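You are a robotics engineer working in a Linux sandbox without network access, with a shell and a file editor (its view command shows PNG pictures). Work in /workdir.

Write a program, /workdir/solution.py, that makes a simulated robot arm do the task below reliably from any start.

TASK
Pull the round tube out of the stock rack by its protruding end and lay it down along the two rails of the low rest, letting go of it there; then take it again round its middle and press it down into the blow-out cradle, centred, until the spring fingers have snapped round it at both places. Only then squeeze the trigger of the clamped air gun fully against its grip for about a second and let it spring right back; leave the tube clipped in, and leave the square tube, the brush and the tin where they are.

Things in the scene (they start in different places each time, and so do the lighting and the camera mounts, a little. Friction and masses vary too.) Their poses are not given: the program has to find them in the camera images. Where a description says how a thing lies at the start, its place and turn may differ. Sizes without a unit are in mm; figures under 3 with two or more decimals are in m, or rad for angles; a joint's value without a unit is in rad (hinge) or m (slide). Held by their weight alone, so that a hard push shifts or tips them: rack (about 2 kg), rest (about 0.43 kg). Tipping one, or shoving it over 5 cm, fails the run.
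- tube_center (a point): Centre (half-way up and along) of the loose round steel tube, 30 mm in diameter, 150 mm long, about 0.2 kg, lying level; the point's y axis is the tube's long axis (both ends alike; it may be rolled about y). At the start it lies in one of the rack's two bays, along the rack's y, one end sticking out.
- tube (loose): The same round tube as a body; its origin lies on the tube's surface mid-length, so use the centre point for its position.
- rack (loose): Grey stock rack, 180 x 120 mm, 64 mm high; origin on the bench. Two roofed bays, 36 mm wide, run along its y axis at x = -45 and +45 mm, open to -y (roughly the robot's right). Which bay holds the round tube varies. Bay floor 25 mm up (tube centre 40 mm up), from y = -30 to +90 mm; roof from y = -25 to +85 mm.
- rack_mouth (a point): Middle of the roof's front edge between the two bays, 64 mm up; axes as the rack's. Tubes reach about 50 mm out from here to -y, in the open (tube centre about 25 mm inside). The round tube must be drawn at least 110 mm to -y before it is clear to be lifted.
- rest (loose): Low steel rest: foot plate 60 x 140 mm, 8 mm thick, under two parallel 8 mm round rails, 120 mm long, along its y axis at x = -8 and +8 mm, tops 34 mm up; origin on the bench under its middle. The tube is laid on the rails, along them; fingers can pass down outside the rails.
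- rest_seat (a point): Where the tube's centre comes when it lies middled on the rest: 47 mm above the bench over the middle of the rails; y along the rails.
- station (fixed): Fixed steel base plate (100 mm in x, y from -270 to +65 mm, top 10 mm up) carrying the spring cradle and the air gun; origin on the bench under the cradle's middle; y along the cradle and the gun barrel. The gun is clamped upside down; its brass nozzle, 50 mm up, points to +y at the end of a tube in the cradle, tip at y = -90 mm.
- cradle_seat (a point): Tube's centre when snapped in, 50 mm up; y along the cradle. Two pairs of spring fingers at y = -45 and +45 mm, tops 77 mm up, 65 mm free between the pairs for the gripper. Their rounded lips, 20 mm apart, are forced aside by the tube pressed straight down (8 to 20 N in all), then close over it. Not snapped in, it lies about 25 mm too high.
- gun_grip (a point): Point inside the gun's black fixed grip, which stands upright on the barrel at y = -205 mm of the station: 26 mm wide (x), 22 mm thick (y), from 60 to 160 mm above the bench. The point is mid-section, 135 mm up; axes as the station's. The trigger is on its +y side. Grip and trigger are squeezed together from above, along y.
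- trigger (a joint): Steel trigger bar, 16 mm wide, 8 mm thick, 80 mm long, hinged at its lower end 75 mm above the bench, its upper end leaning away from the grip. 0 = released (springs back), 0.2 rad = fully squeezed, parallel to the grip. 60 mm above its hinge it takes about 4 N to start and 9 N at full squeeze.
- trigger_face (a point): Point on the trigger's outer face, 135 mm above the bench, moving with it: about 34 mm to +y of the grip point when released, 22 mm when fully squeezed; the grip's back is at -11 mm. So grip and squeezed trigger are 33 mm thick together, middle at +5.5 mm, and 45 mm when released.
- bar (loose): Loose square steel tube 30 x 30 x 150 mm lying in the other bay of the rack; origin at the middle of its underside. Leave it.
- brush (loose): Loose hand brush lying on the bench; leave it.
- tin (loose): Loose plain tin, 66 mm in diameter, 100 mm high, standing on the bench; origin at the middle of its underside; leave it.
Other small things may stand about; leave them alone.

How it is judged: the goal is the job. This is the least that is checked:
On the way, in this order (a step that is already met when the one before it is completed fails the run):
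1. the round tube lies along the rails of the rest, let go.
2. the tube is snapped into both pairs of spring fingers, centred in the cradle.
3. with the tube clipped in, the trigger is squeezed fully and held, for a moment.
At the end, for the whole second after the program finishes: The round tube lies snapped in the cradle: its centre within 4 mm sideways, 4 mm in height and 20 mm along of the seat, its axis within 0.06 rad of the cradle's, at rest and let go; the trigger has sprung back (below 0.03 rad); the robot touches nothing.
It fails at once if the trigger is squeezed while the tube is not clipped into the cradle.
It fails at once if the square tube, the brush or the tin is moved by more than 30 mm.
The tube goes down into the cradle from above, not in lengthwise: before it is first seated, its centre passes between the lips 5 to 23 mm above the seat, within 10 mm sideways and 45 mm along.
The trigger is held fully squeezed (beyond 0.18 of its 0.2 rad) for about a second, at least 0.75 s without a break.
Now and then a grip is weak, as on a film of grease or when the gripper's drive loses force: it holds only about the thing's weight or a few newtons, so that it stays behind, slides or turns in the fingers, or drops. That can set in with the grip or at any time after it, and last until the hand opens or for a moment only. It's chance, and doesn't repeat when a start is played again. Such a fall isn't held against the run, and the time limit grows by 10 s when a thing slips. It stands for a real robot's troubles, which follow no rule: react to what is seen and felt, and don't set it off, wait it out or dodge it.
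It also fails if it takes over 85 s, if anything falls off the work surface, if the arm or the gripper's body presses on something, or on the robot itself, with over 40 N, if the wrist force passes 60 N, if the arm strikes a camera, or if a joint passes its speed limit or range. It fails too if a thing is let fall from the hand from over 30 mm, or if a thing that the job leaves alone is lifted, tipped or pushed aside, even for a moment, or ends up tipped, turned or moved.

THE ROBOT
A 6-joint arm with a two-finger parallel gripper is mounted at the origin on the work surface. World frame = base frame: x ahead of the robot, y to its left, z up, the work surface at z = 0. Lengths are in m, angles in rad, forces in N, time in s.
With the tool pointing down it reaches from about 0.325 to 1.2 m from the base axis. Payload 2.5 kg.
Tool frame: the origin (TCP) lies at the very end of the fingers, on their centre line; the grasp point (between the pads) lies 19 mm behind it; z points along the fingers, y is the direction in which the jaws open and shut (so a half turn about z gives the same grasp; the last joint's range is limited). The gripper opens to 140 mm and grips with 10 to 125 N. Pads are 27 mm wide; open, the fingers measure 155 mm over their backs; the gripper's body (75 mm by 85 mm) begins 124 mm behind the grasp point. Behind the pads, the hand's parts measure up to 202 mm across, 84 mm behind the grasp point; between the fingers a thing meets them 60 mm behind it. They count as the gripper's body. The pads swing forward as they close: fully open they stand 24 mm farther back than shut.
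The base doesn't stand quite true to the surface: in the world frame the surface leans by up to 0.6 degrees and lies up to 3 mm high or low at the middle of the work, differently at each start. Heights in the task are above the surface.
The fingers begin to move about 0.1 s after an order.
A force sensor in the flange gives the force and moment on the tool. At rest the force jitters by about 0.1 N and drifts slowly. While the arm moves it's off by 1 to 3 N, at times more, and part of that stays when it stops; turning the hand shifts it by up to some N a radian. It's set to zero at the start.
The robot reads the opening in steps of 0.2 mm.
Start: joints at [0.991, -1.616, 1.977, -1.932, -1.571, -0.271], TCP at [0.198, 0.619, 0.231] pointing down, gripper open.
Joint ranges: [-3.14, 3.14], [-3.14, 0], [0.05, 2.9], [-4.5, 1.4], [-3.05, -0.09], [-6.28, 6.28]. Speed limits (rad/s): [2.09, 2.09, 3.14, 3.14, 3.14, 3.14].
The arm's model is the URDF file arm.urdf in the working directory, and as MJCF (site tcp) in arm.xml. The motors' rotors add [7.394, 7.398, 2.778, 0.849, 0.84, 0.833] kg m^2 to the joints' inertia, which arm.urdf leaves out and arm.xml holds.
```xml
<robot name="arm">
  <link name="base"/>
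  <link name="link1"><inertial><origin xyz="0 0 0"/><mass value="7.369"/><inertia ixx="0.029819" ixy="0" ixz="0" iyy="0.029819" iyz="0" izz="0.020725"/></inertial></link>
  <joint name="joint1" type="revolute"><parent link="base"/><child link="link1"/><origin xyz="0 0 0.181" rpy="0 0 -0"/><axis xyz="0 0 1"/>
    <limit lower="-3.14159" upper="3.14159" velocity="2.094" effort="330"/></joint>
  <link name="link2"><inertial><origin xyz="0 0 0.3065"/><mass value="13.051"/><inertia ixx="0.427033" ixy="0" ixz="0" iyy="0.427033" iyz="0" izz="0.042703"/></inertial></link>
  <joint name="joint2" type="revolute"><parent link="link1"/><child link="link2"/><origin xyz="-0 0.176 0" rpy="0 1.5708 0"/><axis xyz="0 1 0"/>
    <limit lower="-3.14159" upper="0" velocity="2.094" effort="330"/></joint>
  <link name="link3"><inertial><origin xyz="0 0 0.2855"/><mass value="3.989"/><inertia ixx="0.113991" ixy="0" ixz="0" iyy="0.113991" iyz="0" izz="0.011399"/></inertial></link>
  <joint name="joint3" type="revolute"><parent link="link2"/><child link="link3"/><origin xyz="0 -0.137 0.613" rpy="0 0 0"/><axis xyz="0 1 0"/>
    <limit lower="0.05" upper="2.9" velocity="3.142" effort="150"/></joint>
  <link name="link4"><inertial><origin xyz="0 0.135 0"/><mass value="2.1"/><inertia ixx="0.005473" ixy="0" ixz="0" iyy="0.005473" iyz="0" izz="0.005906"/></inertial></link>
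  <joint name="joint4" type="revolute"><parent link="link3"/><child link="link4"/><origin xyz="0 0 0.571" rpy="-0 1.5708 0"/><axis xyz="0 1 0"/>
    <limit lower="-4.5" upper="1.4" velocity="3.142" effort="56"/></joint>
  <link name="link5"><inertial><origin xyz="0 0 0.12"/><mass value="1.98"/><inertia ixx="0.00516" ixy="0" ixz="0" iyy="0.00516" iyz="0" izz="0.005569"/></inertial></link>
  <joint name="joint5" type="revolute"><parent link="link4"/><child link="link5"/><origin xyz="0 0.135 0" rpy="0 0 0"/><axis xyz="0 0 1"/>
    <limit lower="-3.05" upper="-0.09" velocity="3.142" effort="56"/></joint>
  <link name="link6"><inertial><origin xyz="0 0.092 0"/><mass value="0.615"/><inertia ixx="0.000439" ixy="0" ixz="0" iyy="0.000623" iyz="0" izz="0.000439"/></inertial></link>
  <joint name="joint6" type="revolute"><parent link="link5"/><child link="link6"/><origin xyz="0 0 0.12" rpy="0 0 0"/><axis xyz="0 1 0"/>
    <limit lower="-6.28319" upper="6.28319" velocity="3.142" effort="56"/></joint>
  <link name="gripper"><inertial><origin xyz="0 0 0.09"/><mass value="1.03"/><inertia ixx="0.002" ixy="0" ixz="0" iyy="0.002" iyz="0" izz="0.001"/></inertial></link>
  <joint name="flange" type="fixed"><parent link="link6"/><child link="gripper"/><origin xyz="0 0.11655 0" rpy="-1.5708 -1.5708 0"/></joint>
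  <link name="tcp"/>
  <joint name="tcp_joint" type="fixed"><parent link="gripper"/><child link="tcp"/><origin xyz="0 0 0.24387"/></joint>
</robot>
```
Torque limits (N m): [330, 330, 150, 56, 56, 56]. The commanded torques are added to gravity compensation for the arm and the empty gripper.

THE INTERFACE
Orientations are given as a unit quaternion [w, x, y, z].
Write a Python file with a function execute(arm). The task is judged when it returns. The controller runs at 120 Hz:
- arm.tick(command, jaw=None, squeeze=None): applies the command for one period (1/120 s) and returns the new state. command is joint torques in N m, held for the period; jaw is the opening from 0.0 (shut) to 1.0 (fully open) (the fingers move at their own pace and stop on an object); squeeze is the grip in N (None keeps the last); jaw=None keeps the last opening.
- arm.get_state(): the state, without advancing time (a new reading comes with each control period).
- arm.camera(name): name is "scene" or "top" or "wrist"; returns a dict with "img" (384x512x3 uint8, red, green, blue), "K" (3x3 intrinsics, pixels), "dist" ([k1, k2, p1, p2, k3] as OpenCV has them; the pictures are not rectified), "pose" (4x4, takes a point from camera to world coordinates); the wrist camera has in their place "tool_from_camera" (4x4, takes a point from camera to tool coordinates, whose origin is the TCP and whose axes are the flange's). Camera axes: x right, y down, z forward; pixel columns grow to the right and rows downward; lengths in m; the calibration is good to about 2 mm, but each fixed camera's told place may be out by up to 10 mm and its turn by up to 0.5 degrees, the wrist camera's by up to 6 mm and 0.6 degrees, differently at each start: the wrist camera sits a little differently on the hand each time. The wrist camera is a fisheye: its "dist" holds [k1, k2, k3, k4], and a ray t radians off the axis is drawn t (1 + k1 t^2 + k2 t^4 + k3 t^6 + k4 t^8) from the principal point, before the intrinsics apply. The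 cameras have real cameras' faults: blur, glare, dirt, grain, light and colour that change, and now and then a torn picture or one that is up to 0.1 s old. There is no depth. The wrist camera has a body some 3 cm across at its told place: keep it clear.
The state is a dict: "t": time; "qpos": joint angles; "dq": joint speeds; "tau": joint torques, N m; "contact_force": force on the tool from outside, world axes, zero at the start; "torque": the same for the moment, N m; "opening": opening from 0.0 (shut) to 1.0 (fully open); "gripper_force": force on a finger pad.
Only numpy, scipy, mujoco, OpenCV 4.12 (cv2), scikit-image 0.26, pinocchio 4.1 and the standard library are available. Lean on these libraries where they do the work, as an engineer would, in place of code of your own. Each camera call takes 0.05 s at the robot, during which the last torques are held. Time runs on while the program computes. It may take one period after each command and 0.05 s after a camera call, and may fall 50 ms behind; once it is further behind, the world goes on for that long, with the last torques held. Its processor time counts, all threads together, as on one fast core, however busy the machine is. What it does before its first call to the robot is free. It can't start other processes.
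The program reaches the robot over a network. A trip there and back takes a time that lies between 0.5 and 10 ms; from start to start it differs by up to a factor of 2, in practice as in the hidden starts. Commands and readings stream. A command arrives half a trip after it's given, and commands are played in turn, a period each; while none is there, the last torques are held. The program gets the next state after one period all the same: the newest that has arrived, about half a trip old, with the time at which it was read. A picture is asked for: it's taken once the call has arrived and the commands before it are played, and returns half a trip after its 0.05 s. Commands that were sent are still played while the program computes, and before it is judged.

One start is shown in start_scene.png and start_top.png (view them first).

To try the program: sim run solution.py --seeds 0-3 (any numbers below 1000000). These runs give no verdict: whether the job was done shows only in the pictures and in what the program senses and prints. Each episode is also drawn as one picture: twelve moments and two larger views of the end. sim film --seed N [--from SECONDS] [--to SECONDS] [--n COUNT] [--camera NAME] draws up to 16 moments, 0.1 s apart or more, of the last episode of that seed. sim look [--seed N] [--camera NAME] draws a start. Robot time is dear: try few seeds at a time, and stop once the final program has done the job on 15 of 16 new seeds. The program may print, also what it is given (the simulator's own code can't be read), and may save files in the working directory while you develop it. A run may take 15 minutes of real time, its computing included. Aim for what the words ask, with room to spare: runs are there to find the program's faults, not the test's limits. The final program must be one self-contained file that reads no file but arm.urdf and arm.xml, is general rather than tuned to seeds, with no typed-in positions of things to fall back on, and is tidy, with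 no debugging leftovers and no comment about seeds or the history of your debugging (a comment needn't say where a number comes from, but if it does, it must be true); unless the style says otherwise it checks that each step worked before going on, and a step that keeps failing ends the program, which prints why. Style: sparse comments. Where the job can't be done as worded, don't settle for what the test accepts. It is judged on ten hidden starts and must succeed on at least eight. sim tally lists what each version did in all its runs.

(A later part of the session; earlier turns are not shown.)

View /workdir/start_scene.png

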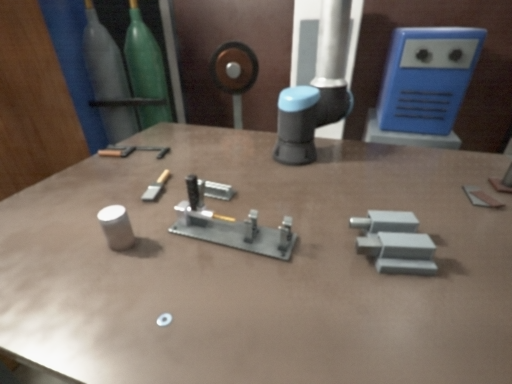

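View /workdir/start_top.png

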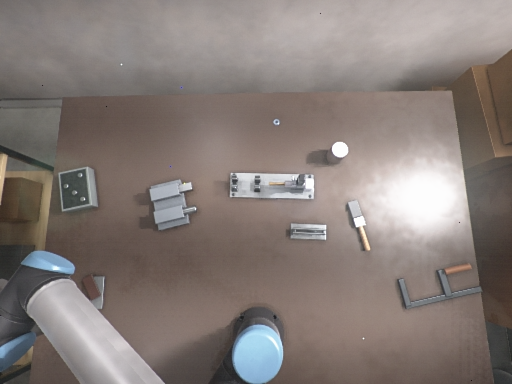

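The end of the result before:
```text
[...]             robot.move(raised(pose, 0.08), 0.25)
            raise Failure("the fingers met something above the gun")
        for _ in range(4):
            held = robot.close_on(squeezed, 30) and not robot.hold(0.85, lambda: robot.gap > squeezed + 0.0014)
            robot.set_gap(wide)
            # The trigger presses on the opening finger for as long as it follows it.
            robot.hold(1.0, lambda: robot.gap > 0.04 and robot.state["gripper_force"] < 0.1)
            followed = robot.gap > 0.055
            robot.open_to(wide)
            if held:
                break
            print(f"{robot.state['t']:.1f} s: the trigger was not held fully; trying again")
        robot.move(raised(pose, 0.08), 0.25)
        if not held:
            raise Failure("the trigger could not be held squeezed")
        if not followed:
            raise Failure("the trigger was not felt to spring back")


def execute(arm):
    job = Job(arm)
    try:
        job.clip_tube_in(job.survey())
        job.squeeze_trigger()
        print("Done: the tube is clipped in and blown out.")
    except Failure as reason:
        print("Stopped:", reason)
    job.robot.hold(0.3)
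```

```bash
cd /workdir && wc -l solution.py && sed -n 1,620p solution.py
```

```bash
cd /workdir && sed -n 620,1230p solution.py
```

```text
1249 solution.py
"""Rack -> rest -> blow-out cradle -> air gun.

Things are found by fitting box-and-cylinder models to picture edges. The same fit
corrects the camera mounts and the lean of the bench. Contacts are made by force.
"""
import time
from collections import deque, namedtuple

import cv2
import mujoco
import numpy as np
from scipy import fft
from scipy.interpolate import PchipInterpolator
from scipy.optimize import least_squares
from scipy.spatial.transform import Rotation

cv2.setNumThreads(0)

DT = 1 / 120
UP = np.array([0.0, 0.0, 1.0])
JAW_SPAN = 0.140
FINGER_GIVE = 5.5e-5  # m per N by which the opening reads low under load
TUBE_RADIUS, TUBE_HALF = 0.015, 0.075
BAY_X, BAY_Z, MOUTH_Y = 0.045, 0.040, -0.025
REST_Z, CRADLE_Z, LIPS_Z = 0.047, 0.050, 0.075
LOW_CARRY_Z, CARRY_Z, TRAVEL_Z = 0.072, 0.103, 0.190
GRASP_GAP, GRASP_DEPTH, GRIP_FORCE = 0.056, 0.016, 70


class Failure(Exception):
    pass


class Slip(Exception):
    pass


class Missed(Slip):
    pass


def frame(position=(0, 0, 0), turn=(0, 0, 0)):
    T = np.eye(4)
    T[:3, :3] = cv2.Rodrigues(np.array(turn, float))[0]
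    T[:3, 3] = position
    return T


def pitched(T, along, angle):
    """T turned about its own x axis through the point `along` its y axis."""
    return T @ frame((0, along, 0), (angle, 0, 0)) @ frame((0, -along, 0))


def apply(T, points):
    return np.asarray(points) @ T[:3, :3].T + T[:3, 3]


def raised(T, height):
    return frame(height * UP) @ T


def at_height(T, z):
    return raised(T, z - T[2, 3])


def heading(T):
    return np.arctan2(T[1, 0], T[0, 0])


def between(A, B, share):
    turn = Rotation.from_matrix(A[:3, :3].T @ B[:3, :3]).as_rotvec()
    return frame(share * (B - A)[:3, 3]) @ A @ frame(turn=share * turn)


def swept(A, B):
    """Poses from A to B on an arc that keeps its distance from the base."""
    poses = []
    for share in np.linspace(0, 1, 25):
        T = between(A, B, share)
        T[:2, 3] = unit(T[:2, 3]) * ((1 - share) * np.linalg.norm(A[:2, 3]) + share * np.linalg.norm(B[:2, 3]))
        poses.append(T)
    return poses


def relative(A, B):
    return np.linalg.solve(A, B)


def unit(v):
    return v / (np.linalg.norm(v, axis=-1, keepdims=True) + 1e-12)


# ---------------------------------------------------------------- shapes

Solid = namedtuple("Solid", "kind centre half")


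def solid(kind, x, y, z):
    """From extents in mm. A "rod" is a cylinder along y, a "can" an upright one; a "hull" has no edges."""
    extent = np.array([x, y, z]) / 1000
    return Solid(kind, extent.mean(1), np.ptp(extent, axis=1) / 2)


SHAPES = {
    "station": [solid("box", (-50, 50), (-270, 65), (0, 10)),
                solid("rod", (-4, 4), (-150, -90), (46, 54)),
                solid("box", (-13, 13), (-216, -194), (60, 160)),
                solid("hull", (-14, 14), (-225, -150), (10, 64)),
                solid("hull", (-22, 22), (-262, -225), (10, 72)),
                solid("hull", (-9, 9), (-194, -166), (60, 155)),
                solid("hull", (-22, 22), (-55, -35), (10, 66)),
                solid("hull", (-25, 25), (-55, -35), (66, 77)),
                solid("hull", (-22, 22), (35, 55), (10, 66)),
                solid("hull", (-25, 25), (35, 55), (66, 77))],
    "rack": [solid("box", (-90, 90), (-30, 90), (0, 25)),
             solid("box", (-68, -22), (-25, 85), (25, 64)),
             solid("box", (22, 68), (-25, 85), (25, 64))],
    "rest": [solid("box", (-30, 30), (-70, 70), (0, 8)),
             solid("rod", (-12, -4), (-60, 60), (26, 34)),
             solid("rod", (4, 12), (-60, 60), (26, 34)),
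             solid("hull", (-11, 11), (-56, -44), (8, 28)),
             solid("hull", (-11, 11), (44, 56), (8, 28))],
    "tube": [solid("rod", (-15, 15), (-75, 75), (-15, 15))],
    "bar": [solid("box", (-15, 15), (-75, 75), (-15, 15))],
    "tin": [solid("can", (-33, 33), (-33, 33), (0, 100))],
}
FIXTURES = ("station", "rack", "rest")
MOUNTS = ("bench", "wrist", "top", "scene")


def hand_shape(gap):
    """Boxes round the fingers, links and body, in the tool frame."""
    h = gap * 500
    return [solid("hull", (-19, 19), (-h - 20, h + 20), (-55, 6)),
            solid("hull", (-24, 24), (-h / 2 - 52, h / 2 + 52), (-85, -45)),
            solid("hull", (-26, 26), (-h / 2 - 76, h / 2 + 76), (-150, -75)),
            solid("hull", (-46, 46), (-52, 52), (-330, -135))]


def outline(solids, eye, step=0.004):
    """Points and tangents of the edges that the solids could show to the eye."""
    points, tangents = [], []

    def line(middle, axis, half):
        n = max(int(2 * half / step), 2)
        direction = np.eye(3)[axis]
        points.append(middle + np.outer(np.linspace(-1, 1, n) * (half - 0.002), direction))
        tangents.append(np.tile(direction, (n, 1)))

    for kind, centre, half in solids:
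        to_eye = eye - centre
        if kind == "box":
            for axis in range(3):
                for signs in ((1, 1), (1, -1), (-1, 1), (-1, -1)):
                    corner = np.insert(signs, axis, 0)
                    if np.any((corner * to_eye > half) & (corner != 0)):
                        line(centre + corner * half, axis, half[axis])
        elif kind == "can":
            a = np.arange(0, 2 * np.pi, 0.12)
            points.append(centre + half * np.c_[np.cos(a), np.sin(a), 0 * a + 1])
            tangents.append(np.c_[-np.sin(a), np.cos(a), 0 * a])
        elif kind == "rod":
            radius = half[0]
            facing = np.arctan2(to_eye[2], to_eye[0])
            spread = np.arccos(min(radius / np.hypot(to_eye[0], to_eye[2]), 1))
            for a in (facing - spread, facing + spread):
                line(centre + radius * np.array([np.cos(a), 0, np.sin(a)]), 1, half[1])
            for end in (-1, 1) if radius > 0.01 else ():
                span = np.pi if end * to_eye[1] > half[1] else spread
                a = facing + np.arange(-span + 0.1, span, 0.2)
                points.append(centre + np.c_[radius * np.cos(a), 0 * a + end * half[1], radius * np.sin(a)])
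                tangents.append(np.c_[-np.sin(a), 0 * a, np.cos(a)])
    return np.vstack(points), np.vstack(tangents)


def hidden(solids, eye, points):
    centre = np.array([s.centre for s in solids])
    half = np.array([s.half * ((0.7, 1, 0.7) if s.kind == "rod" else 1) for s in solids]) - 0.0004
    ray = (points - eye)[:, None] + 1e-12
    a, b = (centre - half - eye) / ray, (centre + half - eye) / ray
    enter, leave = np.minimum(a, b).max(2), np.maximum(a, b).min(2)
    return ((enter < leave) & (enter < 1) & (leave > 0)).any(1)


def hand_spheres(gap):
    """Rows of x, y, z and radius that cover the fingers and their links, in the tool frame."""
    h = gap / 2
    rows = [(0.008, h + 0.006, -0.006, 0.006), (0.008, h + 0.007, -0.022, 0.007), (0.006, h + 0.010, -0.045, 0.010),
            (0.004, h / 2 + 0.030, -0.075, 0.014), (0.004, h / 2 + 0.050, -0.110, 0.018), (0.018, 0.022, -0.165, 0.026)]
    return np.array([(i * x, j * y, z, r) for x, y, z, r in rows for i in (-1, 1) for j in (-1, 1)])


def tube_spheres():
    body = [(0, y, 0, TUBE_RADIUS) for y in np.linspace(-0.06, 0.06, 9)]
    a = np.arange(12) * np.pi / 6
    rims = [np.c_[TUBE_RADIUS * np.cos(a), 0 * a + y, TUBE_RADIUS * np.sin(a), 0 * a] for y in (-TUBE_HALF, TUBE_HALF)]
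    return np.vstack([body, *rims])


def loaded_spheres(grip, gap=2 * TUBE_RADIUS):
    """The tube and the hand round it, in the tube's frame."""
    hand = hand_spheres(gap)
    hand[:, :3] = apply(grip, hand[:, :3])
    return np.vstack([hand, tube_spheres()])


def clearances(scene, poses, spheres, names=FIXTURES + ("bar", "tin")):
    """For each pose, the least distance between the spheres and the named things."""
    points = np.array([apply(T, spheres[:, :3]) for T in poses])
    least = np.full(len(poses), np.inf)
    for name in set(names) & set(scene.base):
        local = apply(np.linalg.inv(scene.pose(name)), points)
        for _, centre, half in SHAPES[name]:
            over = abs(local - centre) - half
            distance = np.linalg.norm(np.maximum(over, 0), axis=2) + np.minimum(over.max(2), 0)
            least = np.minimum(least, (distance - spheres[:, 3]).min(1))
    scene.breathe()
    return least


def clearance(scene, poses, spheres):
    return clearances(scene, poses, spheres).min()


def could_rest(scene, tube):
    """Whether both halves of the tube touch something, and neither is inside anything."""
    spheres = tube_spheres()
    for side in (-1, 1):
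        half = spheres[side * spheres[:, 1] >= 0]
        above_bench = (apply(relative(scene.pose("bench"), tube), half[:, :3])[:, 2] - half[:, 3]).min()
        if not -0.007 < min(above_bench, clearance(scene, [tube], half)) < 0.004:
            return False
    return True


# ---------------------------------------------------------------- vision

def sample(image, uv):
    return cv2.remap(image, uv.astype(np.float32), None, cv2.INTER_LINEAR)


def structure(image):
    """Edge direction as a doubled-angle vector, and its length: the squared gradient."""
    gx, gy = (cv2.Sobel(image, cv2.CV_32F, i, 1 - i, scale=1 / 8) for i in (1, 0))
    xx, yy, xy = (cv2.transform(a * b, np.full((1, 3), 1 / 3)) for a, b in ((gx, gx), (gy, gy), (gx, gy)))
    return np.dstack([xx - yy, 2 * xy]), xx + yy


def edge_field(image):
    """Edge directions, with all clear edges counting alike."""
    direction, energy = structure(image)
    return direction / (energy + 9 + 4 * np.median(energy[::4, ::4]))[..., None]


def crisp_field(image):
    """Edge directions of sharp steps only, which tells a shiny tube's outline from its shading."""
    direction, energy = (cv2.GaussianBlur(a, (0, 0), 0.5) for a in structure(image))
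    slope = np.sqrt(energy)
    ridge = np.maximum(slope - cv2.GaussianBlur(slope, (0, 0), 1.3), 0) / (slope + 1 + np.median(slope[::4, ::4]))
    return direction * (2.5 * ridge / (energy + 1e-3))[..., None]


def doubled(normal):
    return np.c_[normal[:, 0] ** 2 - normal[:, 1] ** 2, 2 * normal[:, 0] * normal[:, 1]]


class View:
    def __init__(self, name, shots, tool, gap):
        shot = shots[0]
        self.name, self.tool, self.gap = name, tool, gap
        self.K, self.dist = np.array(shot["K"]), np.array(shot["dist"])
        self.told = tool @ shot["tool_from_camera"] if name == "wrist" else np.array(shot["pose"])
        images = [s["img"] for s in shots]
        median = sum(i.astype(np.float32) for i in images)
        if len(images) == 3:
            median -= np.maximum.reduce(images).astype(np.float32) + np.minimum.reduce(images)
        self.image = cv2.GaussianBlur(median, (0, 0), 0.6)
        self.field, self.crisp = edge_field(self.image), crisp_field(self.image)

    def project(self, points):
        """Pixels of points in camera coordinates, and their derivatives by the points."""
        zero = np.zeros(3)
        points = np.ascontiguousarray(points)[None]
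        if self.name == "wrist":
            uv, J = cv2.fisheye.projectPoints(points, zero, zero, self.K, self.dist)
            J = J[:, 11:14]
        else:
            uv, J = cv2.projectPoints(points, zero, zero, self.K, self.dist)
            J = J[:, 3:6]
        return uv.reshape(-1, 2), J.reshape(-1, 2, 3)


Edges = namedtuple("Edges", "view body points uv normal gradient")


class Scene:
    """Poses of the things, the bench and the camera mounts, each a base frame plus an offset."""

    def __init__(self, breathe):
        self.breathe = breathe
        self.parent, self.base, self.offset, self.sigma = {}, {}, {}, {}
        self.put("bench", None, np.eye(4), (0, 0, 0.006, 0.006, 0.006, 0))
        self.put("wrist", None, np.eye(4), [0.003] * 3 + [0.006] * 3)
        for name in ("top", "scene"):
            self.put(name, None, np.eye(4), [0.006] * 3 + [0.006] * 3)

    def put(self, name, parent, base, sigma):
        self.parent[name], self.base[name] = parent, base
        self.offset[name], self.sigma[name] = np.zeros(6), np.array(sigma, float)

    def pose(self, name):
        if name is None:
            return np.eye(4)
        offset = self.offset[name]
        return self.pose(self.parent[name]) @ self.base[name] @ frame(offset[:3], offset[3:])

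    def camera(self, view):
        return view.told @ self.pose(view.name)

    def edges(self, view, body):
        camera, pose = self.camera(view), self.pose(body)
        eye = camera[:3, 3]
        points, tangents = outline(SHAPES[body], apply(np.linalg.inv(pose), eye))
        to_camera = relative(camera, pose)
        seen = apply(to_camera, points)
        uv, J = view.project(seen)
        keep = (unit(seen)[:, 2] > 0.4) & np.all((uv > 8) & (uv < (504, 376)), axis=1)
        screens = [(SHAPES[n], self.pose(n)) for n in SHAPES if n in self.base]
        for solids, T in screens + [(hand_shape(view.gap), view.tool)]:
            keep &= ~hidden(solids, apply(np.linalg.inv(T), eye), apply(relative(T, pose), points))
        along = np.einsum("nij,nj->ni", J, tangents @ to_camera[:3, :3].T)
        keep &= np.linalg.norm(along, axis=1) > 0.35 * np.linalg.norm(J, axis=2).mean(1)
        normal = unit(along[:, ::-1] * (1, -1))
        gradient = np.einsum("ni,nij->nj", normal, J)
        self.breathe()
        return Edges(view, body, points[keep], uv[keep], normal[keep], gradient[keep])

    @staticmethod
    def match_whole(edges, reach):
        """Edge displacements from the best common shift of the outline."""
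        shifts = np.mgrid[-reach:reach + 1, -reach:reach + 1].reshape(2, -1).T
        field = sample(edges.view.field, edges.uv[::2, None] + shifts)
        score = np.einsum("nsc,nc->s", field, doubled(edges.normal[::2])) / len(field)
        best = np.argmax(score - 0.08 * (shifts ** 2).sum(1) / reach ** 2)
        return edges.normal @ shifts[best], np.full(len(edges.uv), max(score[best], 0))

    @staticmethod
    def match_each(edges, reach):
        """Displacement of each point to the best edge along its normal, and a weight."""
        steps = np.arange(-reach - 1, reach + 1.1, 0.5)
        across = edges.uv[:, None] + steps[:, None] * edges.normal[:, None]
        along = edges.normal[:, None, ::-1] * (1, -1)
        profile = sum(sample(edges.view.image, across + k * along) for k in (-1, 0, 1)) / 3
        slope = np.linalg.norm(profile[:, 2:] - profile[:, :-2], axis=2)
        left, middle, right = slope[:, :-2], slope[:, 1:-1], slope[:, 2:]
        steps = steps[2:-2]
        merit = middle * (middle >= left) * (middle > right) * np.exp(-0.5 * (steps / reach) ** 2)
        best = np.arange(len(merit)), merit.argmax(1)
        bend = np.minimum(left[best] - 2 * middle[best] + right[best], -1e-6)
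        found = steps[best[1]] + np.clip(0.25 * (left[best] - right[best]) / bend, -0.25, 0.25)
        field = sample(edges.view.field, (edges.uv + found[:, None] * edges.normal)[None])[0]
        weight = np.clip((field * doubled(edges.normal)).sum(1), 0, 1)
        return found, weight * (merit[best] > 0)

    def fit(self, views, bodies, free, shifts=(), reaches=(3, 2, 2)):
        for match, reach in [(self.match_whole, r) for r in shifts] + [(self.match_each, r) for r in reaches]:
            found = [self.edges(view, body) for view in views for body in bodies]
            matches = [(e, *match(e, reach)) for e in found if len(e.uv) > 12]
            if matches:
                self.adjust(matches, free, max(0.25 * min(reach, 6), 0.5))

    def adjust(self, matches, free, scale):
        slots = [(n, i) for n in free for i in np.flatnonzero(self.sigma[n])]
        sigma = np.array([self.sigma[n][i] for n, i in slots])

        def residuals(x):
            for (n, i), value in zip(slots, x * sigma):
                self.offset[n][i] = value
            poses = {n: self.pose(n) for n in self.base}
            out = [x]
            for e, found, weight in matches:
                seen = apply(relative(e.view.told @ poses[e.view.name], poses[e.body]), e.points)
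                trust = 1 if e.view.name == "wrist" else 0.6
                out.append(trust * weight * (np.einsum("ni,ni->n", e.gradient, seen) - found) / scale)
            self.breathe()
            return np.concatenate(out)

        def loss(z):
            rho = np.array([np.log1p(z), 1 / (1 + z), 0 * z]) * 0.15
            rho[:, :len(slots)] = z[:len(slots)], np.ones(len(slots)), np.zeros(len(slots))
            return rho

        start = np.array([self.offset[n][i] for n, i in slots]) / sigma
        residuals(least_squares(residuals, start, loss=loss, max_nfev=5, ftol=1e-3, x_scale=10.0).x)

    def support(self, views, body):
        """Mean agreement (up to 1) of the body's outline with the pictures."""
        agreement = [np.zeros(10)]
        for view in views:
            edges = self.edges(view, body)
            if len(edges.uv):
                found, weight = self.match_each(edges, 2)
                agreement.append(weight * np.exp(-0.5 * (found / 0.8) ** 2))
        return np.concatenate(agreement).mean()


class Plan:
    """A picture laid flat over the reachable bench, for searching it with outlines.

    Edges that an `earlier` picture from the same camera already shows are discounted.
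    """
    CELL = 0.004
    X, Y = np.meshgrid(0.25 + CELL * np.arange(200), -0.64 + CELL * np.arange(320), indexing="ij")

    def __init__(self, scene, view, earlier=None):
        self.scene, self.view, self.spectra = scene, view, {}
        self.earlier = earlier

    def spectrum(self, z):
        if z not in self.spectra:
            grid = np.dstack([self.X, self.Y, 0 * self.X + z])[::8, ::8]
            seen = apply(relative(self.scene.camera(self.view), self.scene.pose("bench")), grid)
            coarse = self.view.project(seen.reshape(-1, 3))[0].reshape(*grid.shape[:2], 2)
            cells = np.dstack(np.meshgrid(np.arange(320), np.arange(200))) / 8
            uv = sample(coarse, np.minimum(cells, (39, 24)))
            field = edge_field(sample(self.view.image, uv))
            if self.earlier:
                field -= edge_field(sample(self.earlier.image, uv))
            field = cv2.GaussianBlur(field, (0, 0), 0.6)
            self.spectra[z] = fft.fft2(field[..., 0] + 1j * field[..., 1])
            self.scene.breathe()
        return self.spectra[z]

    def search(self, solids, yaws):
        """For each place, the best agreement with the solids' outline from above, and its yaw."""
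        eye = 100 * UP
        points, tangents = outline(solids, eye)
        keep = ~hidden(solids, eye - (0.3, 0.3, 0), points) & ~hidden(solids, eye + (0.3, 0.3, 0), points)
        points, tangents = points[keep & (tangents[:, 2] == 0)], tangents[keep & (tangents[:, 2] == 0)]
        levels = np.round(points[:, 2], 2)
        best, best_yaw = np.zeros(self.X.shape, np.float32), np.zeros(self.X.shape)
        for yaw in yaws:
            turn = frame(turn=yaw * UP)
            cells = np.round(apply(turn, points)[:, :2] / self.CELL).astype(int)
            t = apply(turn, tangents)
            direction = (t[:, 0] - 1j * t[:, 1]) ** 2
            product = 0
            for z in np.unique(levels):
                template = np.zeros(self.X.shape, np.complex64)
                np.add.at(template, tuple(cells[levels == z].T), direction[levels == z])
                product = product + self.spectrum(z) * fft.fft2(template).conj()
            score = fft.ifft2(product).real / len(points)
            best_yaw[score > best] = yaw
            np.maximum(best, score, out=best)
            self.scene.breathe()
        return best, best_yaw

    def peak(self, score, yaw):
        cell = np.unravel_index(score.argmax(), score.shape)
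        return frame((self.X[cell], self.Y[cell], 0), yaw[cell] * UP)

    def covered(self, pose, solids, margin):
        local = apply(np.linalg.inv(pose), np.dstack([self.X, self.Y, 0 * self.X]))[..., :2]
        return np.any([np.all(abs(local - s.centre[:2]) < s.half[:2] + margin, axis=2) for s in solids], axis=0)


def spot_things(scene, view):
    plan = Plan(scene, view)
    taken = np.zeros(plan.X.shape, bool)
    stubs = [solid("box", (x - 15, x + 15), (-75, -25), (25, 50)) for x in (-45, 45)]
    for name in FIXTURES + ("tin",):
        yaws = [0.0] if name == "tin" else np.arange(-0.96, 0.97, 0.04)
        scores, turns = plan.search(SHAPES[name] + (stubs if name == "rack" else []), yaws)
        pose = plan.peak(scores * ~taken, turns)
        scene.put(name, "bench", pose, (0.03, 0.03, 0, 0, 0, 0.1))
        taken |= plan.covered(pose, SHAPES[name][:1], 0.025)


def tell_tubes_apart(scene, views):
    """Puts the tube and the bar into their bays; returns by how much that fits better than the swap."""
    def stock(side):
        for name, x in (("tube", side * BAY_X), ("bar", -side * BAY_X)):
            scene.put(name, "rack", frame((x, 0, BAY_Z)), (0.001, 0.008, 0, 0, 0, 0.005))
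        scene.fit(views, ("tube", "bar"), ("tube", "bar"), reaches=(4, 2, 2))
        return scene.support(views, "tube") + scene.support(views, "bar")

    left, right = stock(-1), stock(1)
    if left > right:
        stock(-1)
    return abs(left - right)


def upright(pose):
    """The same tube pose with its y towards world +y and its x level."""
    axis = pose[:3, 1] * (1 if pose[1, 1] >= 0 else -1)
    across = unit(np.cross(axis, UP))
    T = pose.copy()
    T[:3, :3] = np.c_[across, axis, np.cross(across, axis)]
    return T


# How a tube may lie: how far it may be from the guess (along and about its axes), and a handicap for that freedom.
Lie = namedtuple("Lie", "spread handicap")
GUIDED = Lie((0.0007, 0.03, 0.0007, 0.005, 0, 0.005), 0.0)
IN_BAY = Lie((0.002, 0.006, 0.001, 0.02, 0, 0.025), 0.0)
IN_HAND = Lie((0.001, 0.004, 0.002, 0.02, 0, 0.005), 0.0)
SLIPPED = Lie((0.002, 0.035, 0.012, 0.2, 0, 0.1), 0.055)
FLAT = Lie((0.022, 0.03, 0, 0, 0, 0.2), 0.02)
LEANING = Lie((0.018, 0.025, 0.014, 0.2, 0, 0.15), 0.05)
RANDOM = np.random.default_rng(0)


def tube_scorer(scene, views, pose, pivot):
    """A function that scores many small offsets of the tube, taken about the pivot, against the pictures."""
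    scene.put("tube", None, pose, np.zeros(6))
    parts, count = [], 10
    for view in views:
        edges = scene.edges(view, "tube")
        if len(edges.uv) > 4:
            T = relative(scene.camera(view), pose)
            J = view.project(apply(T, edges.points))[1] @ T[:3, :3]
            motion = np.concatenate([J, np.cross(edges.points[:, None] - pivot, J)], axis=2).reshape(-1, 6)
            parts.append([view.crisp] + [a.astype(np.float32) for a in (edges.uv, motion.T, doubled(edges.normal))])
            count += len(edges.uv)

    def score(offsets):
        total = np.zeros(len(offsets))
        for crisp, uv, motion, direction in parts:
            moved = uv + (offsets.astype(np.float32) @ motion).reshape(len(offsets), -1, 2)
            total += sample(crisp, moved).reshape(len(offsets), -1) @ direction.ravel()
            scene.breathe()
        return total / count

    return score


def search_tube(scene, views, pose, spread, pivot):
    """Random search, narrowing round the best samples."""
    fine = np.minimum(spread, (0.0012, 0.012, 0.002, 0.025, 0, 0.015))
    count = int(np.clip(np.prod((spread + 1e-9) / (fine + 1e-9)), 200, 3000))
    for bounds in (spread, np.minimum(spread / 4, fine)):
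        score = tube_scorer(scene, views, pose, pivot)
        offsets = RANDOM.uniform(-1, 1, (count, 6)) * bounds
        for scale in (1, 0.5, 0.25):
            best = offsets[np.argsort(-score(offsets))[:count // 100 + 5]]
            near = np.repeat(best, 20, axis=0)
            offsets = np.vstack([best, np.clip(near + RANDOM.normal(size=near.shape) * fine * scale, -bounds, bounds)])
        scores = score(offsets)
        offset = offsets[scores.argmax()]
        pose = pose @ frame(pivot + offset[:3], offset[3:]) @ frame(-pivot)
        count = 200
    return pose, scores.max()


def fit_tube(scene, views, guesses, along=0.0):
    """The best tube pose near any of the (pose, lie) guesses, its score and its lie."""
    results = []
    for guess, lie in guesses:
        pose, score = search_tube(scene, views, guess, np.array(lie.spread), np.array([0, along, 0]))
        pose = upright(pose)
        if lie in (FLAT, LEANING) and not could_rest(scene, pose):
            score -= 0.1
        results.append((pose, score - lie.handicap, lie))
    best = max(results, key=lambda result: result[1])
    scene.put("tube", None, best[0], np.zeros(6))
    return best


def refit_if_moved(scene, views, name):
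    offset, before = scene.offset[name].copy(), scene.support(views, name)
    scene.fit(views, [name], [name], shifts=(12, 4))
    moved = scene.support(views, name) > before + 0.12
    if not moved:
        scene.offset[name] = offset
    return moved


# ---------------------------------------------------------------- arm

class Robot:
    """Computed-torque servo with Cartesian moves on top."""
    BANDWIDTH = 19.0
    HAND_LEVER = 0.31  # kg m: wrist moment per acceleration of the hand
    JOINT_SPEED = 0.65 * np.array([2.09, 2.09, 3.14, 3.14, 3.14, 3.14])

    def __init__(self, arm):
        self.model = mujoco.MjModel.from_xml_path("arm.xml")
        self.model.opt.gravity[:] = 0
        self.model.opt.disableflags |= mujoco.mjtDisableBit.mjDSBL_CONSTRAINT
        self.data = mujoco.MjData(self.model)
        self.arm = arm
        self.state = arm.get_state()
        self.refs = deque([np.array(self.state["qpos"])] * 4, maxlen=4)
        self.bandwidth = np.full(6, self.BANDWIDTH)
        self.integral, self.integrate = np.zeros(6), True
        self.jaw, self.squeeze = 1.0, 40
        self.wrenches = deque([np.zeros(6)], maxlen=12)
        self.zero = np.zeros(6)
        self.places = deque([self.target[:3, 3]] * 4, maxlen=4)
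        self.pitch_moments = deque([0.0], maxlen=12)
        self.still = 0
        self.clock = time.process_time()

    def fk(self, q):
        self.data.qpos[:] = q
        mujoco.mj_kinematics(self.model, self.data)
        T = frame(self.data.site_xpos[0])
        T[:3, :3] = self.data.site_xmat[0].reshape(3, 3)
        return T

    def ik(self, T, q):
        J = np.zeros((6, 6))
        for _ in range(20):
            now = self.fk(q)
            error = np.r_[(T - now)[:3, 3], Rotation.from_matrix(T[:3, :3] @ now[:3, :3].T).as_rotvec()]
            if abs(error).max() < 1e-6:
                low, high = self.model.jnt_range.T
                if np.all((q > low + 0.03) & (q < high - 0.03)):
                    return q
                break
```

```text
                break
            mujoco.mj_comPos(self.model, self.data)
            mujoco.mj_jacSite(self.model, self.data, J[:3], J[3:], 0)
            q = q + np.linalg.solve(J, error)
        raise Failure(f"the hand cannot reach {T[:3, 3].round(3)}")

    @property
    def tool(self):
        return self.fk(self.state["qpos"])

    @property
    def target(self):
        return self.fk(self.refs[-1])

    @property
    def gap(self):
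        return self.state["opening"] * JAW_SPAN + self.state["gripper_force"] * FINGER_GIVE

    @property
    def wrench(self):
        return np.mean(list(self.wrenches)[-3:], axis=0) - self.zero

    @property
    def pitch_moment(self):
        """The load's moment about the jaw axis, without the part due to acceleration."""
        return np.mean(self.pitch_moments)

    def settle(self):
        while self.still < 16:
            self.hold(DT)

    def tare(self):
        self.settle()
        self.zero = np.mean(self.wrenches, axis=0)

    def step(self, q_next):
        self.still = self.still + 1 if q_next is self.refs[-1] else 0
        self.refs.append(q_next)
        q0, q1, q2, q3 = self.refs
        # The reading is about a period old, so it is compared with the reference of that time.
        error = q1 - self.state["qpos"]
        rate = (q2 - q0) / (2 * DT) - self.state["dq"]
        if self.integrate:
            self.integral = np.clip(self.integral + error * DT, -5e-4, 5e-4)
        w = self.bandwidth
        self.data.qpos[:], self.data.qvel[:] = q2, (q3 - q2) / DT
        self.data.qacc[:] = (q3 - 2 * q2 + q1) / DT ** 2 + w * w * error + 1.7 * w * rate + 0.2 * w ** 3 * self.integral
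        mujoco.mj_inverse(self.model, self.data)
        self.state = self.arm.tick(self.data.qfrc_inverse.copy(), jaw=self.jaw, squeeze=self.squeeze)
        self.wrenches.append(np.r_[self.state["contact_force"], self.state["torque"]])
        T = self.target
        self.places.append(T[:3, 3])
        acceleration = (self.places[2] - 2 * self.places[1] + self.places[0]) / DT ** 2
        self.pitch_moments.append(self.state["torque"] @ T[:3, 1] + self.HAND_LEVER * acceleration @ T[:3, 0])
        self.clock = time.process_time()

    def hold(self, seconds, until=None):
        for _ in range(round(seconds / DT)):
            self.step(self.refs[-1])
            if until and until():
                return True
        return False

    def breathe(self):
        """Keeps the servo running during long computations."""
        self.hold(min(int((time.process_time() - self.clock) / DT), 8) * DT)

    def follow(self, poses, speed=0.45, until=None, ramp=0.3, turn_speed=1.8):
        """Moves through the poses without stopping. True if `until` cut the move short."""
        knots, times, last = [self.refs[-1]], [0.0], self.target
        for pose in poses:
            distance = np.linalg.norm((pose - last)[:3, 3])
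            angle = Rotation.from_matrix(relative(last, pose)[:3, :3]).magnitude()
            if distance + angle < 2e-5:
                continue
            n = int(max(distance / 0.025, angle / 0.12)) + 1
            for i in range(1, n + 1):
                q = self.ik(between(last, pose, i / n), knots[-1])
                joint_time = (abs(q - knots[-1]) / self.JOINT_SPEED).max()
                times.append(times[-1] + max(distance / n / speed, angle / n / turn_speed, joint_time))
                knots.append(q)
                self.breathe()
            last = pose
        if len(knots) < 2:
            return False
        path = PchipInterpolator(times, knots)
        s, rate, end, stopped = 0.0, 0.0, times[-1], False
        while s < end:
            change = DT / ramp
            rate = min(rate + change, 1, max(np.sqrt(2 * (end - s) / ramp) - change / 2, change / 2))
            s = min(s + rate * DT, end)
            self.step(path(s))
            if until and not stopped and until():
                stopped, ramp = True, min(ramp, 0.03 + speed * 0.6)
                end = min(end, s + rate ** 2 * ramp / 2)
        return stopped

    def move(self, pose, speed=0.45, until=None, **pace):
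        return self.follow([pose], speed, until, **pace)

    def set_gap(self, gap):
        self.jaw = gap / JAW_SPAN

    def open_to(self, gap):
        self.set_gap(gap)
        if not self.hold(2.5, lambda: abs(self.gap - gap) < 0.003):
            raise Failure("the fingers do not reach their opening")

    def close_on(self, width, force):
        """Closes fast to near the width, then gently. True if the fingers stop on something that wide."""
        self.squeeze = force
        self.set_gap(width + 0.008)
        self.hold(0.6, lambda: self.gap < width + 0.026)
        for gap in np.arange(width + 0.008, width - 0.006, -0.05 * DT):
            self.set_gap(gap)
            self.hold(DT)
        self.set_gap(0)
        self.hold(0.3, lambda: self.gap < width + 0.001 and self.state["gripper_force"] > 0.8 * force)
        return abs(self.gap - width) < 0.004

    def look(self, name, frames=3):
        self.settle()
        shots = []
        for _ in range(frames):
            shots.append(self.arm.camera(name))
            self.hold(3 * DT)
        view = View(name, shots, self.tool, self.gap)
        self.breathe()
        return view


# ---------------------------------------------------------------- planning

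def tool_on_tube(along, depth=GRASP_DEPTH):
    """Tool pose in the tube's frame, with the wrist camera on the tube's +y side."""
    T = frame((0, along, -depth))
    T[:3, :3] = [[0, 1, 0], [1, 0, 0], [0, 0, -1]]
    return T


def pinch(grip):
    """Where along the tube the pads hold it, and how far from the fingertips."""
    tube = np.linalg.inv(grip)
    along = -tube[0, 3] / tube[0, 1]
    return along, -apply(tube, (0, along, 0))[2]


def tool_down(position, yaw, tilt=0.0):
    return frame(position, yaw * UP) @ frame(turn=(np.pi, 0, 0)) @ frame(turn=(0, tilt, 0))


def viewpoint(spot, yaw, height, tilt=0.0):
    """Tool pose at that height which puts the wrist camera straight above the spot."""
    T = tool_down((0, 0, height), yaw, tilt)
    T[:2, 3] = spot[:2] - apply(T, (0.079, 0, -0.224))[:2]
    T[:2, 3] *= max(1, 0.40 / np.linalg.norm(T[:2, 3]))
    return T


def drawing_path(rack, bay, depth, swing, play):
    """Tube poses from `depth` under the roof until it is out, turning by up to `swing` within the play."""
    poses = []
    for d in np.r_[np.arange(depth, 0.042, -0.01), np.arange(min(depth, 0.04), 0.001, -0.002), 0]:
        turn = np.sign(swing) * min(abs(swing), np.arctan2(play, d), np.arctan2(depth - d, 0.1))
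        aside = -(d * np.tan(turn) + TUBE_RADIUS * np.sin(turn) * abs(np.tan(turn))) / 2
        poses.append(rack @ frame((bay + aside, MOUTH_Y + d, BAY_Z + 0.001), turn * UP) @ frame((0, -TUBE_HALF, 0)))
    beyond = (0.008 if swing else 0.014) + TUBE_RADIUS * abs(np.tan(turn))
    return poses + [poses[-1] @ frame((0, -d, 0)) for d in np.linspace(0, beyond, 5)[1:]]


def plan_drawing(scene, tube, grip):
    """Straight out if there is room; otherwise with the least swing that clears what stands in front."""
    rack = scene.pose("rack")
    x, y, _ = apply(relative(rack, tube), (0, TUBE_HALF, 0))
    swings = [(side * s, play) for play in (0.004, 0.0058) for s in np.arange(0.06, 0.75, 0.06) for side in (-1, 1)]
    spheres = loaded_spheres(grip)
    options = []
    for swing, play in [(0, 0)] + swings:
        poses = drawing_path(rack, np.sign(x) * BAY_X, max(y - MOUTH_Y, 0.002), swing, play)
        lift = [raised(poses[-1], h) for h in (0.02, 0.04, 0.06)]
        room = clearances(scene, poses + lift, spheres, ("station", "rest", "bar", "tin"))
        if room.min() > 0.004:
            return poses
        options.append((room.min() + np.minimum(room, 0.004).mean(), room.min(), poses))
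    _, room, poses = max(options, key=lambda option: option[0])
    if room < -0.006:
        raise Failure("there is no room in front of the rack to draw the tube out")
    return poses


def plan_carry(scene, start, goal, grip, heights):
    """Level tube poses from above the start to above the goal, as low as a way round everything allows."""
    spheres = loaded_spheres(grip)
    bench, station = scene.pose("bench"), scene.pose("station")
    start = frame(start[:3, 3], heading(start) * UP)
    routes = [[start, goal]]
    for x in (-0.2, -0.14, 0.14):
        for y in (0.0, -0.1, -0.2, -0.3):
            via = between(start, goal, 0.5)
            via[:2, 3] = apply(station, (x, y, 0))[:2]
            if np.linalg.norm(via[:2, 3]) > 0.42:
                routes.append([start, via, goal])
    routes.sort(key=lambda route: np.linalg.norm(np.diff([T[:2, 3] for T in route], axis=0), axis=1).sum())
    floor = goal[2, 3] - relative(bench, goal)[2, 3]
    for z in heights:
        for route in routes:
            route = [at_height(T, floor + z) for T in route]
            poses = [between(A, B, s) for A, B in zip(route, route[1:]) for s in np.linspace(0, 1, 25)]
            if clearance(scene, poses, spheres) > 0.007:
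                return route
    return [at_height(T, floor + TRAVEL_Z + 0.01) for T in (start, goal)]


def plan_put_down(scene, tube, grip):
    """The nearest place on the bench with room for the tube and the opening fingers."""
    bench = scene.pose("bench")
    local = relative(bench, tube)
    flat = frame((*local[:2, 3], TUBE_RADIUS), heading(local) * UP)
    spheres = loaded_spheres(grip, GRASP_GAP)
    steps = np.arange(-0.15, 0.151, 0.025)
    for x, y in sorted(((x, y) for x in steps for y in steps), key=lambda offset: np.hypot(*offset)):
        pose = bench @ frame((x, y, 0)) @ flat
        if np.linalg.norm(pose[:2, 3]) > 0.40 and clearance(scene, [pose, raised(pose, 0.04)], spheres) > 0.004:
            return pose
    return bench @ flat


def plan_grip(scene, tube):
    """The grip nearest the middle at which the fingers can come down beside the tube."""
    options = []
    for along in (0, -0.01, 0.01, -0.025, 0.025, -0.04, 0.04, -0.055, 0.055):
        above_bench = apply(relative(scene.pose("bench"), tube), (0, along, 0))[2]
        for depth in (GRASP_DEPTH, 0.010, 0.006):
            for gap in (GRASP_GAP, 0.042):
                grip = tool_on_tube(along, np.clip(above_bench - 0.004, 0.006, depth))
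                poses = [tube @ raised(grip, h) for h in (0, 0.02, 0.04, 0.06)]
                room = min(clearance(scene, poses, hand_spheres(g)) for g in (gap, 2 * TUBE_RADIUS))
                if room > 0.001:
                    return grip, gap
                options.append((room, grip, gap))
    return max(options, key=lambda o: o[0])[1:]


# ---------------------------------------------------------------- the job

class Job:
    def __init__(self, arm):
        self.robot = Robot(arm)
        self.scene = Scene(self.robot.breathe)
        self.home = self.robot.target
        self.grip = None

    def seat(self, name, z):
        return self.scene.pose(name) @ frame(z * UP)

    def travel(self, pose):
        """Moves the empty hand to the pose, by way of a safe height if something is in the way."""
        robot = self.robot
        robot.integrate = True
        here = robot.target
        spheres = hand_spheres(max(robot.gap, robot.jaw * JAW_SPAN))
        enough = min(0.02, clearance(self.scene, [here, pose], spheres) - 0.002)
        if clearance(self.scene, swept(here, pose), spheres) < enough:
            high = [at_height(T, max(T[2, 3], TRAVEL_Z)) for T in (here, pose)]
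            robot.move(high[0])
            robot.follow(swept(*high))
        robot.follow(swept(robot.target, pose))

    def view_from(self, pose):
        while clearance(self.scene, [pose], hand_spheres(0.01)) < 0.035:
            pose = raised(pose, 0.015)
        self.travel(pose)
        return self.robot.look("wrist")

    def locate_fixtures(self, overview, fixed_views):
        """Spots the things in the overview, then measures them from close by. Returns the views if all fit."""
        scene = self.scene
        spot_things(scene, overview)
        station, rack, rest = (scene.pose(name) for name in FIXTURES)
        quarter = np.pi / 2
        close = [self.view_from(viewpoint(apply(thing, spot), heading(thing) + yaw, height, tilt))
                 for thing, spot, yaw, height, tilt in (
                     (rack, (0, 0.02, 0), quarter, 0.14, 0),
                     (station, (0, 0, 0), 0, 0.15, -0.4),
                     (rest, (0, 0.02, 0), -quarter, TRAVEL_Z, -0.3),
                     (rest, (0.02, 0, 0), 0, TRAVEL_Z, -0.5),
                     (rack, (0.03, -0.17, 0), 0, 0.14, -0.4),
                     (rack, (0, -0.04, 0), quarter, 0.13, -0.3))]
        views = fixed_views + close
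        scene.fit(views, FIXTURES, MOUNTS + FIXTURES, shifts=(14, 6), reaches=(3, 2))
        return views if all(scene.support(close, name) > 0.28 for name in FIXTURES) else None

    def survey(self):
        robot, scene = self.robot, self.scene
        robot.set_gap(0)
        self.first_top = robot.look("top")
        fixed_views = [self.first_top, robot.look("scene")]
        views = self.locate_fixtures(self.first_top, fixed_views)
        if views is None:
            middle = np.array([Plan.X.mean(), Plan.Y.mean()])
            overview = self.view_from(viewpoint(middle - (0.15, 0), 0, 0.33))
            scene = self.scene = Scene(robot.breathe)
            views = self.locate_fixtures(overview, fixed_views)
        if views is None:
            raise Failure("the rack, the rest and the station could not all be located")
        margin = tell_tubes_apart(scene, views)
        if margin < 0.08:
            rack = scene.pose("rack")
            for x in (-0.1, 0.1):
                views.append(self.view_from(viewpoint(apply(rack, (x, -0.12, 0)), heading(rack), 0.12, -0.5)))
            margin = tell_tubes_apart(scene, views)
        if margin < 0.02:
            raise Failure("the round tube cannot be told from the square one")
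        scene.fit(views, FIXTURES, MOUNTS + FIXTURES, reaches=(2,))
        return scene.pose("tube")

    def place_of(self, tube):
        for name, seat in (("cradle", self.seat("station", CRADLE_Z)), ("rest", self.seat("rest", REST_Z))):
            T = relative(seat, tube)
            x, y, z = abs(T[:3, 3])
            if x < 0.004 and z < 0.006 and y < 0.016 and np.hypot(T[0, 1], T[2, 1]) < 0.08:
                return name
        x, y, z = apply(relative(self.scene.pose("rack"), tube), (0, TUBE_HALF, 0))
        if abs(abs(x) - BAY_X) < 0.012 and y > MOUTH_Y - 0.002 and abs(z - BAY_Z) < 0.015:
            return "rack"
        return "elsewhere"

    # -- finding the tube

    def lies_on_rest(self):
        return [(self.seat("rest", REST_Z), GUIDED)]

    def lies_in_cradle(self, felt=False):
        """Seated, on the lips, or in at one end only. Unless it was felt to seat, that must be plain to see."""
        seat = self.seat("station", CRADLE_Z)
        unseated = [raised(seat, LIPS_Z - CRADLE_Z), pitched(seat, -0.045, 0.27), pitched(seat, 0.045, -0.27)]
        return [(seat, GUIDED._replace(handicap=0 if felt else 0.03))] + [(pose, GUIDED) for pose in unseated]

    def lies_in_bay(self):
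        """Drawn out more or less far; beyond the floor's edge the tube tips against the roof."""
        rack = self.scene.pose("rack")
        bay = -np.sign(relative(rack, self.scene.pose("bar"))[0, 3]) * BAY_X
        guesses = []
        for out in np.arange(0, 0.1, 0.009):
            pitch = 0 if out < 0.03 else min(0.005 / (0.105 - out), 0.025 / (0.045 + out))
            guesses.append((pitched(rack @ frame((bay, -out, BAY_Z)), out - 0.03, pitch), IN_BAY))
        return guesses

    def lies_held_by_fixture(self, spot):
        guesses = []
        for lies in (self.lies_on_rest(), self.lies_in_cradle(), self.lies_in_bay()):
            if min(np.linalg.norm((pose - spot)[:2, 3]) for pose, _ in lies) < 0.06:
                guesses += lies
        return guesses

    def lies_near(self, spot):
        """On the bench there, or on or against whatever stands within the tube's reach."""
        bench = self.scene.pose("bench")
        local = relative(bench, spot)
        flat = bench @ frame((*local[:2, 3], TUBE_RADIUS), heading(local) * UP)
        guesses = [(flat, FLAT)]
        if clearance(self.scene, [flat], tube_spheres()) < 0.02:
            lies = [(0.014, 0), (0.04, 0), (0.064, 0), (0.026, -0.32), (0.026, 0.32), (0.045, -0.6), (0.045, 0.6)]
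            guesses += [(pitched(raised(flat, z), 0, pitch), LEANING) for z, pitch in lies]
        return guesses

    def look_for_tube(self, guesses, least_score):
        robot, (near, lie) = self.robot, guesses[0]
        robot.set_gap(0.01)
        stands = [((0, 0.01, 0), 0.125, -0.25), ((-0.11, 0.04, 0), 0.14, 0)]
        if lie is FLAT:
            stands.insert(0, ((0.1, 0.04, 0), 0.14, 0))
        views = [self.view_from(viewpoint(apply(near, spot), heading(near) + np.pi / 2, height, tilt))
                 for spot, height, tilt in stands] + [robot.look("scene")]
        tube, score, _ = fit_tube(self.scene, views, guesses)
        if any([refit_if_moved(self.scene, views, name) for name in ("rest", "rack")]):
            tube, score, _ = fit_tube(self.scene, views, guesses + self.lies_held_by_fixture(near))
        return tube if score > least_score else None

    def find_tube(self, guesses):
        """Looks where the tube should be; failing that, at whatever is new in the top picture."""
        tube = self.look_for_tube(guesses, 0.11 if guesses[0][1] is FLAT else 0.14) if guesses else None
        for _ in range(2):
            if tube is not None:
                break
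            self.travel(self.home)
            plan = Plan(self.scene, self.robot.look("top"), self.first_top)
            shape = [solid("rod", (-15, 15), (-75, 75), (5, 35))]
            spot = self.scene.pose("bench") @ plan.peak(*plan.search(shape, np.arange(-1.57, 1.57, 0.07)))
            tube = self.look_for_tube(self.lies_near(spot) + self.lies_held_by_fixture(spot), 0.11)
        if tube is None:
            raise Failure("the tube is nowhere to be seen")
        return tube

    # -- holding the tube

    def held(self):
        return self.robot.target @ np.linalg.inv(self.grip)

    def lost(self):
        return self.grip is not None and self.robot.gap < 0.024

    def weak(self):
        return self.robot.state["gripper_force"] < 0.6 * self.robot.squeeze

    def bump(self, limit):
        return lambda: np.linalg.norm(self.robot.wrench[:3]) > limit or self.lost()

    def take(self, tube, grip, gap=GRASP_GAP):
        robot = self.robot
        robot.set_gap(gap)
        self.travel(tube @ raised(grip, 0.065))
        robot.open_to(gap)
        robot.tare()
        robot.integrate = False
        if robot.move(tube @ grip, 0.08, self.bump(8)):
            depth = -relative(tube, robot.tool)[2, 3] - 0.001
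            if depth < 0.003:
                raise Missed("the fingers met something on the way down")
            grip = tool_on_tube(grip[1, 3], depth)
            robot.move(tube @ grip, 0.03)
        if not robot.close_on(2 * TUBE_RADIUS, GRIP_FORCE):
            raise Missed("the fingers missed the tube")
        robot.hold(0.15)
        if self.weak():
            raise Slip("the grip is weak")
        self.grip = grip

    def move_tube(self, poses, speed, limit=10, sag=np.inf, **pace):
        """True if it stopped short because the tube's moment on the fingers changed by more than `sag`."""
        robot, trouble = self.robot, []
        robot.tare()
        moment = robot.pitch_moment

        def stop():
            if self.lost() or self.weak():
                trouble.append("the grip gave way")
            elif self.bump(limit)():
                trouble.append("the tube caught on something")
            return trouble or abs(robot.pitch_moment - moment) > sag

        stopped = robot.follow([T @ self.grip for T in poses], speed, stop, **pace)
        if trouble:
            raise Slip(trouble[0])
        return stopped

    def see_held(self):
        """The tube's pose as seen in the fingers, and whether it has moved in them."""
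        robot = self.robot
        views = [robot.look("wrist"), robot.look("scene", 1)]
        expected, along = robot.tool @ np.linalg.inv(self.grip), self.grip[1, 3]
        guesses = [(expected, IN_HAND)] + [(pitched(expected, along, p), SLIPPED) for p in (0, -0.38, -0.76, 0.38)]
        seen, score, lie = fit_tube(self.scene, views, guesses, along)
        return seen, lie is SLIPPED

    def check_grip(self, tilt_limit):
        """Takes up a small shift of the tube in the fingers; a large one is a slip."""
        seen, moved = self.see_held()
        if self.lost() or self.weak():
            raise Slip("the grip gave way")
        if moved:
            grip = relative(seen, self.robot.tool)
            along, depth = pinch(grip)
            if abs(grip[1, 2]) > tilt_limit or abs(along) > TUBE_HALF - 0.008 or depth < 0.004:
                raise Slip("the tube has moved in the fingers")
            self.grip = grip

    def lower_onto(self, pose):
        """Lowers the tube until it lies at the pose. If one end lands early, a light grip lets it level."""
        robot = self.robot
        robot.tare()
        near = raised(pose, 0.007) @ self.grip
        above = robot.target[2, 3] > near[2, 3]
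        if above and robot.move(near, 0.06, self.bump(4.5), ramp=0.2) and not self.lost():
            robot.set_gap(robot.gap - 0.0006)
            robot.hold(0.25)
            if robot.move(near, 0.04, self.bump(9), ramp=0.2):
                return
        if not self.lost():
            robot.move(raised(pose, -0.004) @ self.grip, 0.012, lambda: robot.wrench[2] > 3.5, ramp=0.1)

    def release(self):
        robot = self.robot
        robot.move(robot.tool, 0.03, ramp=0.1)
        robot.open_to(0.046)
        self.grip = None
        robot.move(robot.target @ frame((0, 0, -0.06)), 0.25)

    def put_down(self):
        """Sets down a tube that has slipped in the fingers; returns guesses at how it then lies."""
        robot, believed = self.robot, self.held()
        if self.place_of(believed) == "rack":
            return self.lies_in_bay()
        robot.hold(0.2)
        seen = believed if self.lost() else self.see_held()[0]
        if self.place_of(seen) == "rack":
            return self.lies_in_bay()
        for lies, z in ((self.lies_on_rest(), 0), (self.lies_in_cradle(), LIPS_Z - CRADLE_Z)):
            seat = raised(lies[0][0], z)
            if np.linalg.norm((seat - believed)[:2, 3]) < 0.004 and abs(heading(relative(seat, believed))) < 0.04:
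                if not self.lost():
                    self.lower_onto(seat)
                return lies
        if self.lost():
            return []
        along, depth = pinch(relative(seen, robot.tool))
        self.grip = tool_on_tube(np.clip(along, -TUBE_HALF, TUBE_HALF), np.clip(depth, 0.004, 0.013))
        spot = plan_put_down(self.scene, seen, self.grip)
        aside = spot @ self.grip
        aside[2, 3] = robot.target[2, 3]
        if np.linalg.norm((spot - seen)[:2, 3]) > 0.012:
            robot.tare()
            robot.move(aside, 0.1, self.bump(5))
        self.lower_onto(spot)
        return [] if self.lost() else self.lies_near(self.held()) + self.lies_held_by_fixture(self.held())

    # -- the steps

    def draw(self, tube):
        rear = apply(relative(self.scene.pose("rack"), tube), (0, TUBE_HALF, 0))[1]
        grip = tool_on_tube(min(TUBE_HALF - (rear - MOUTH_Y) - 0.022, 0), 0.013)
        path = plan_drawing(self.scene, tube, grip)
        self.take(tube, grip)
        # A soft last joint lets the bay's walls steer the tube instead of the tube turning the rack.
        self.robot.bandwidth[5] = 6
        try:
            self.move_tube(path, 0.07, turn_speed=0.25)
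        finally:
            self.robot.bandwidth[5] = Robot.BANDWIDTH
        self.check_grip(0.1)
        if self.place_of(self.held()) == "rack":
            raise Slip("the tube is not yet clear of the roof")
        self.move_tube([raised(self.held(), 0.02)], 0.06, limit=6, ramp=0.2)

    def carry(self, goal, heights, tilt_limit):
        lifted, *route = plan_carry(self.scene, self.held(), goal, self.grip, heights)
        self.move_tube([lifted], 0.15, limit=14)
        self.check_grip(tilt_limit)
        for pose in route:
            for sag in (0.055, 0.07, np.inf):
                if not self.move_tube([pose], 0.25, sag=sag, ramp=0.4, turn_speed=1.0):
                    break
                self.check_grip(tilt_limit)
        self.check_grip(tilt_limit)
        self.move_tube(route[-1:], 0.1)

    def lay_on_rest(self):
        seat = self.seat("rest", REST_Z)
        self.carry(seat, (LOW_CARRY_Z, CARRY_Z), 0.15)
        self.lower_onto(seat)
        return self.lies_on_rest()

    def press_into_cradle(self):
        robot = self.robot
        seat = self.seat("station", CRADLE_Z)
        self.carry(seat, (CARRY_Z,), 0.12)
        if abs(pinch(self.grip)[0]) > 0.015:
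            raise Slip("the tube is no longer held by its middle")
        self.move_tube([raised(seat, 0.034)], 0.08)
        robot.tare()
        blocked = robot.move(raised(seat, 0.007) @ self.grip, 0.03, self.bump(30), ramp=0.1)
        bottomed = not blocked and robot.move(raised(seat, -0.006) @ self.grip, 0.01, self.bump(22), ramp=0.1)
        return self.lies_in_cradle(felt=bottomed and not self.lost())

    def clip_tube_in(self, tube):
        """Takes the next step that the tube's place calls for, until it is seen in the cradle."""
        rested = False
        for _ in range(8):
            place = self.place_of(tube)
            if rested and place == "cradle":
                return
            try:
                if place == "rack":
                    self.draw(tube)
                else:
                    self.take(tube, *plan_grip(self.scene, tube))
                rested |= place == "rest"
                centred = abs(self.grip[1, 3]) < 0.012
                guesses = self.press_into_cradle() if rested and centred else self.lay_on_rest()
            except Slip as slip:
                print(f"{self.robot.state['t']:.1f} s: {slip}; trying again")
                if self.grip is not None:
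                    guesses = self.put_down()
                elif isinstance(slip, Missed):
                    guesses = []
                else:
                    guesses = self.lies_near(tube) if place == "elsewhere" else []
                    guesses += self.lies_held_by_fixture(tube)
            self.release()
            tube = self.find_tube(guesses)
        raise Failure("the tube could not be brought into the cradle")

    def squeeze_trigger(self):
        robot = self.robot
        pose = self.scene.pose("station") @ tool_down((0, -0.205 + 0.0055, 0.119), 0)
        wide, squeezed = 0.085, 0.033
        robot.set_gap(wide)
        self.travel(raised(pose, 0.07))
        robot.open_to(wide)
        robot.tare()
        robot.integrate = False
        if robot.move(pose, 0.1, self.bump(10)):
            robot.move(raised(pose, 0.08), 0.25)
            raise Failure("the fingers met something above the gun")
        for _ in range(4):
            held = robot.close_on(squeezed, 30) and not robot.hold(0.85, lambda: robot.gap > squeezed + 0.0014)
            robot.set_gap(wide)
            # The trigger presses on the opening finger for as long as it follows it.
            robot.hold(1.0, lambda: robot.gap > 0.04 and robot.state["gripper_force"] < 0.1)
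            followed = robot.gap > 0.055
            robot.open_to(wide)
```

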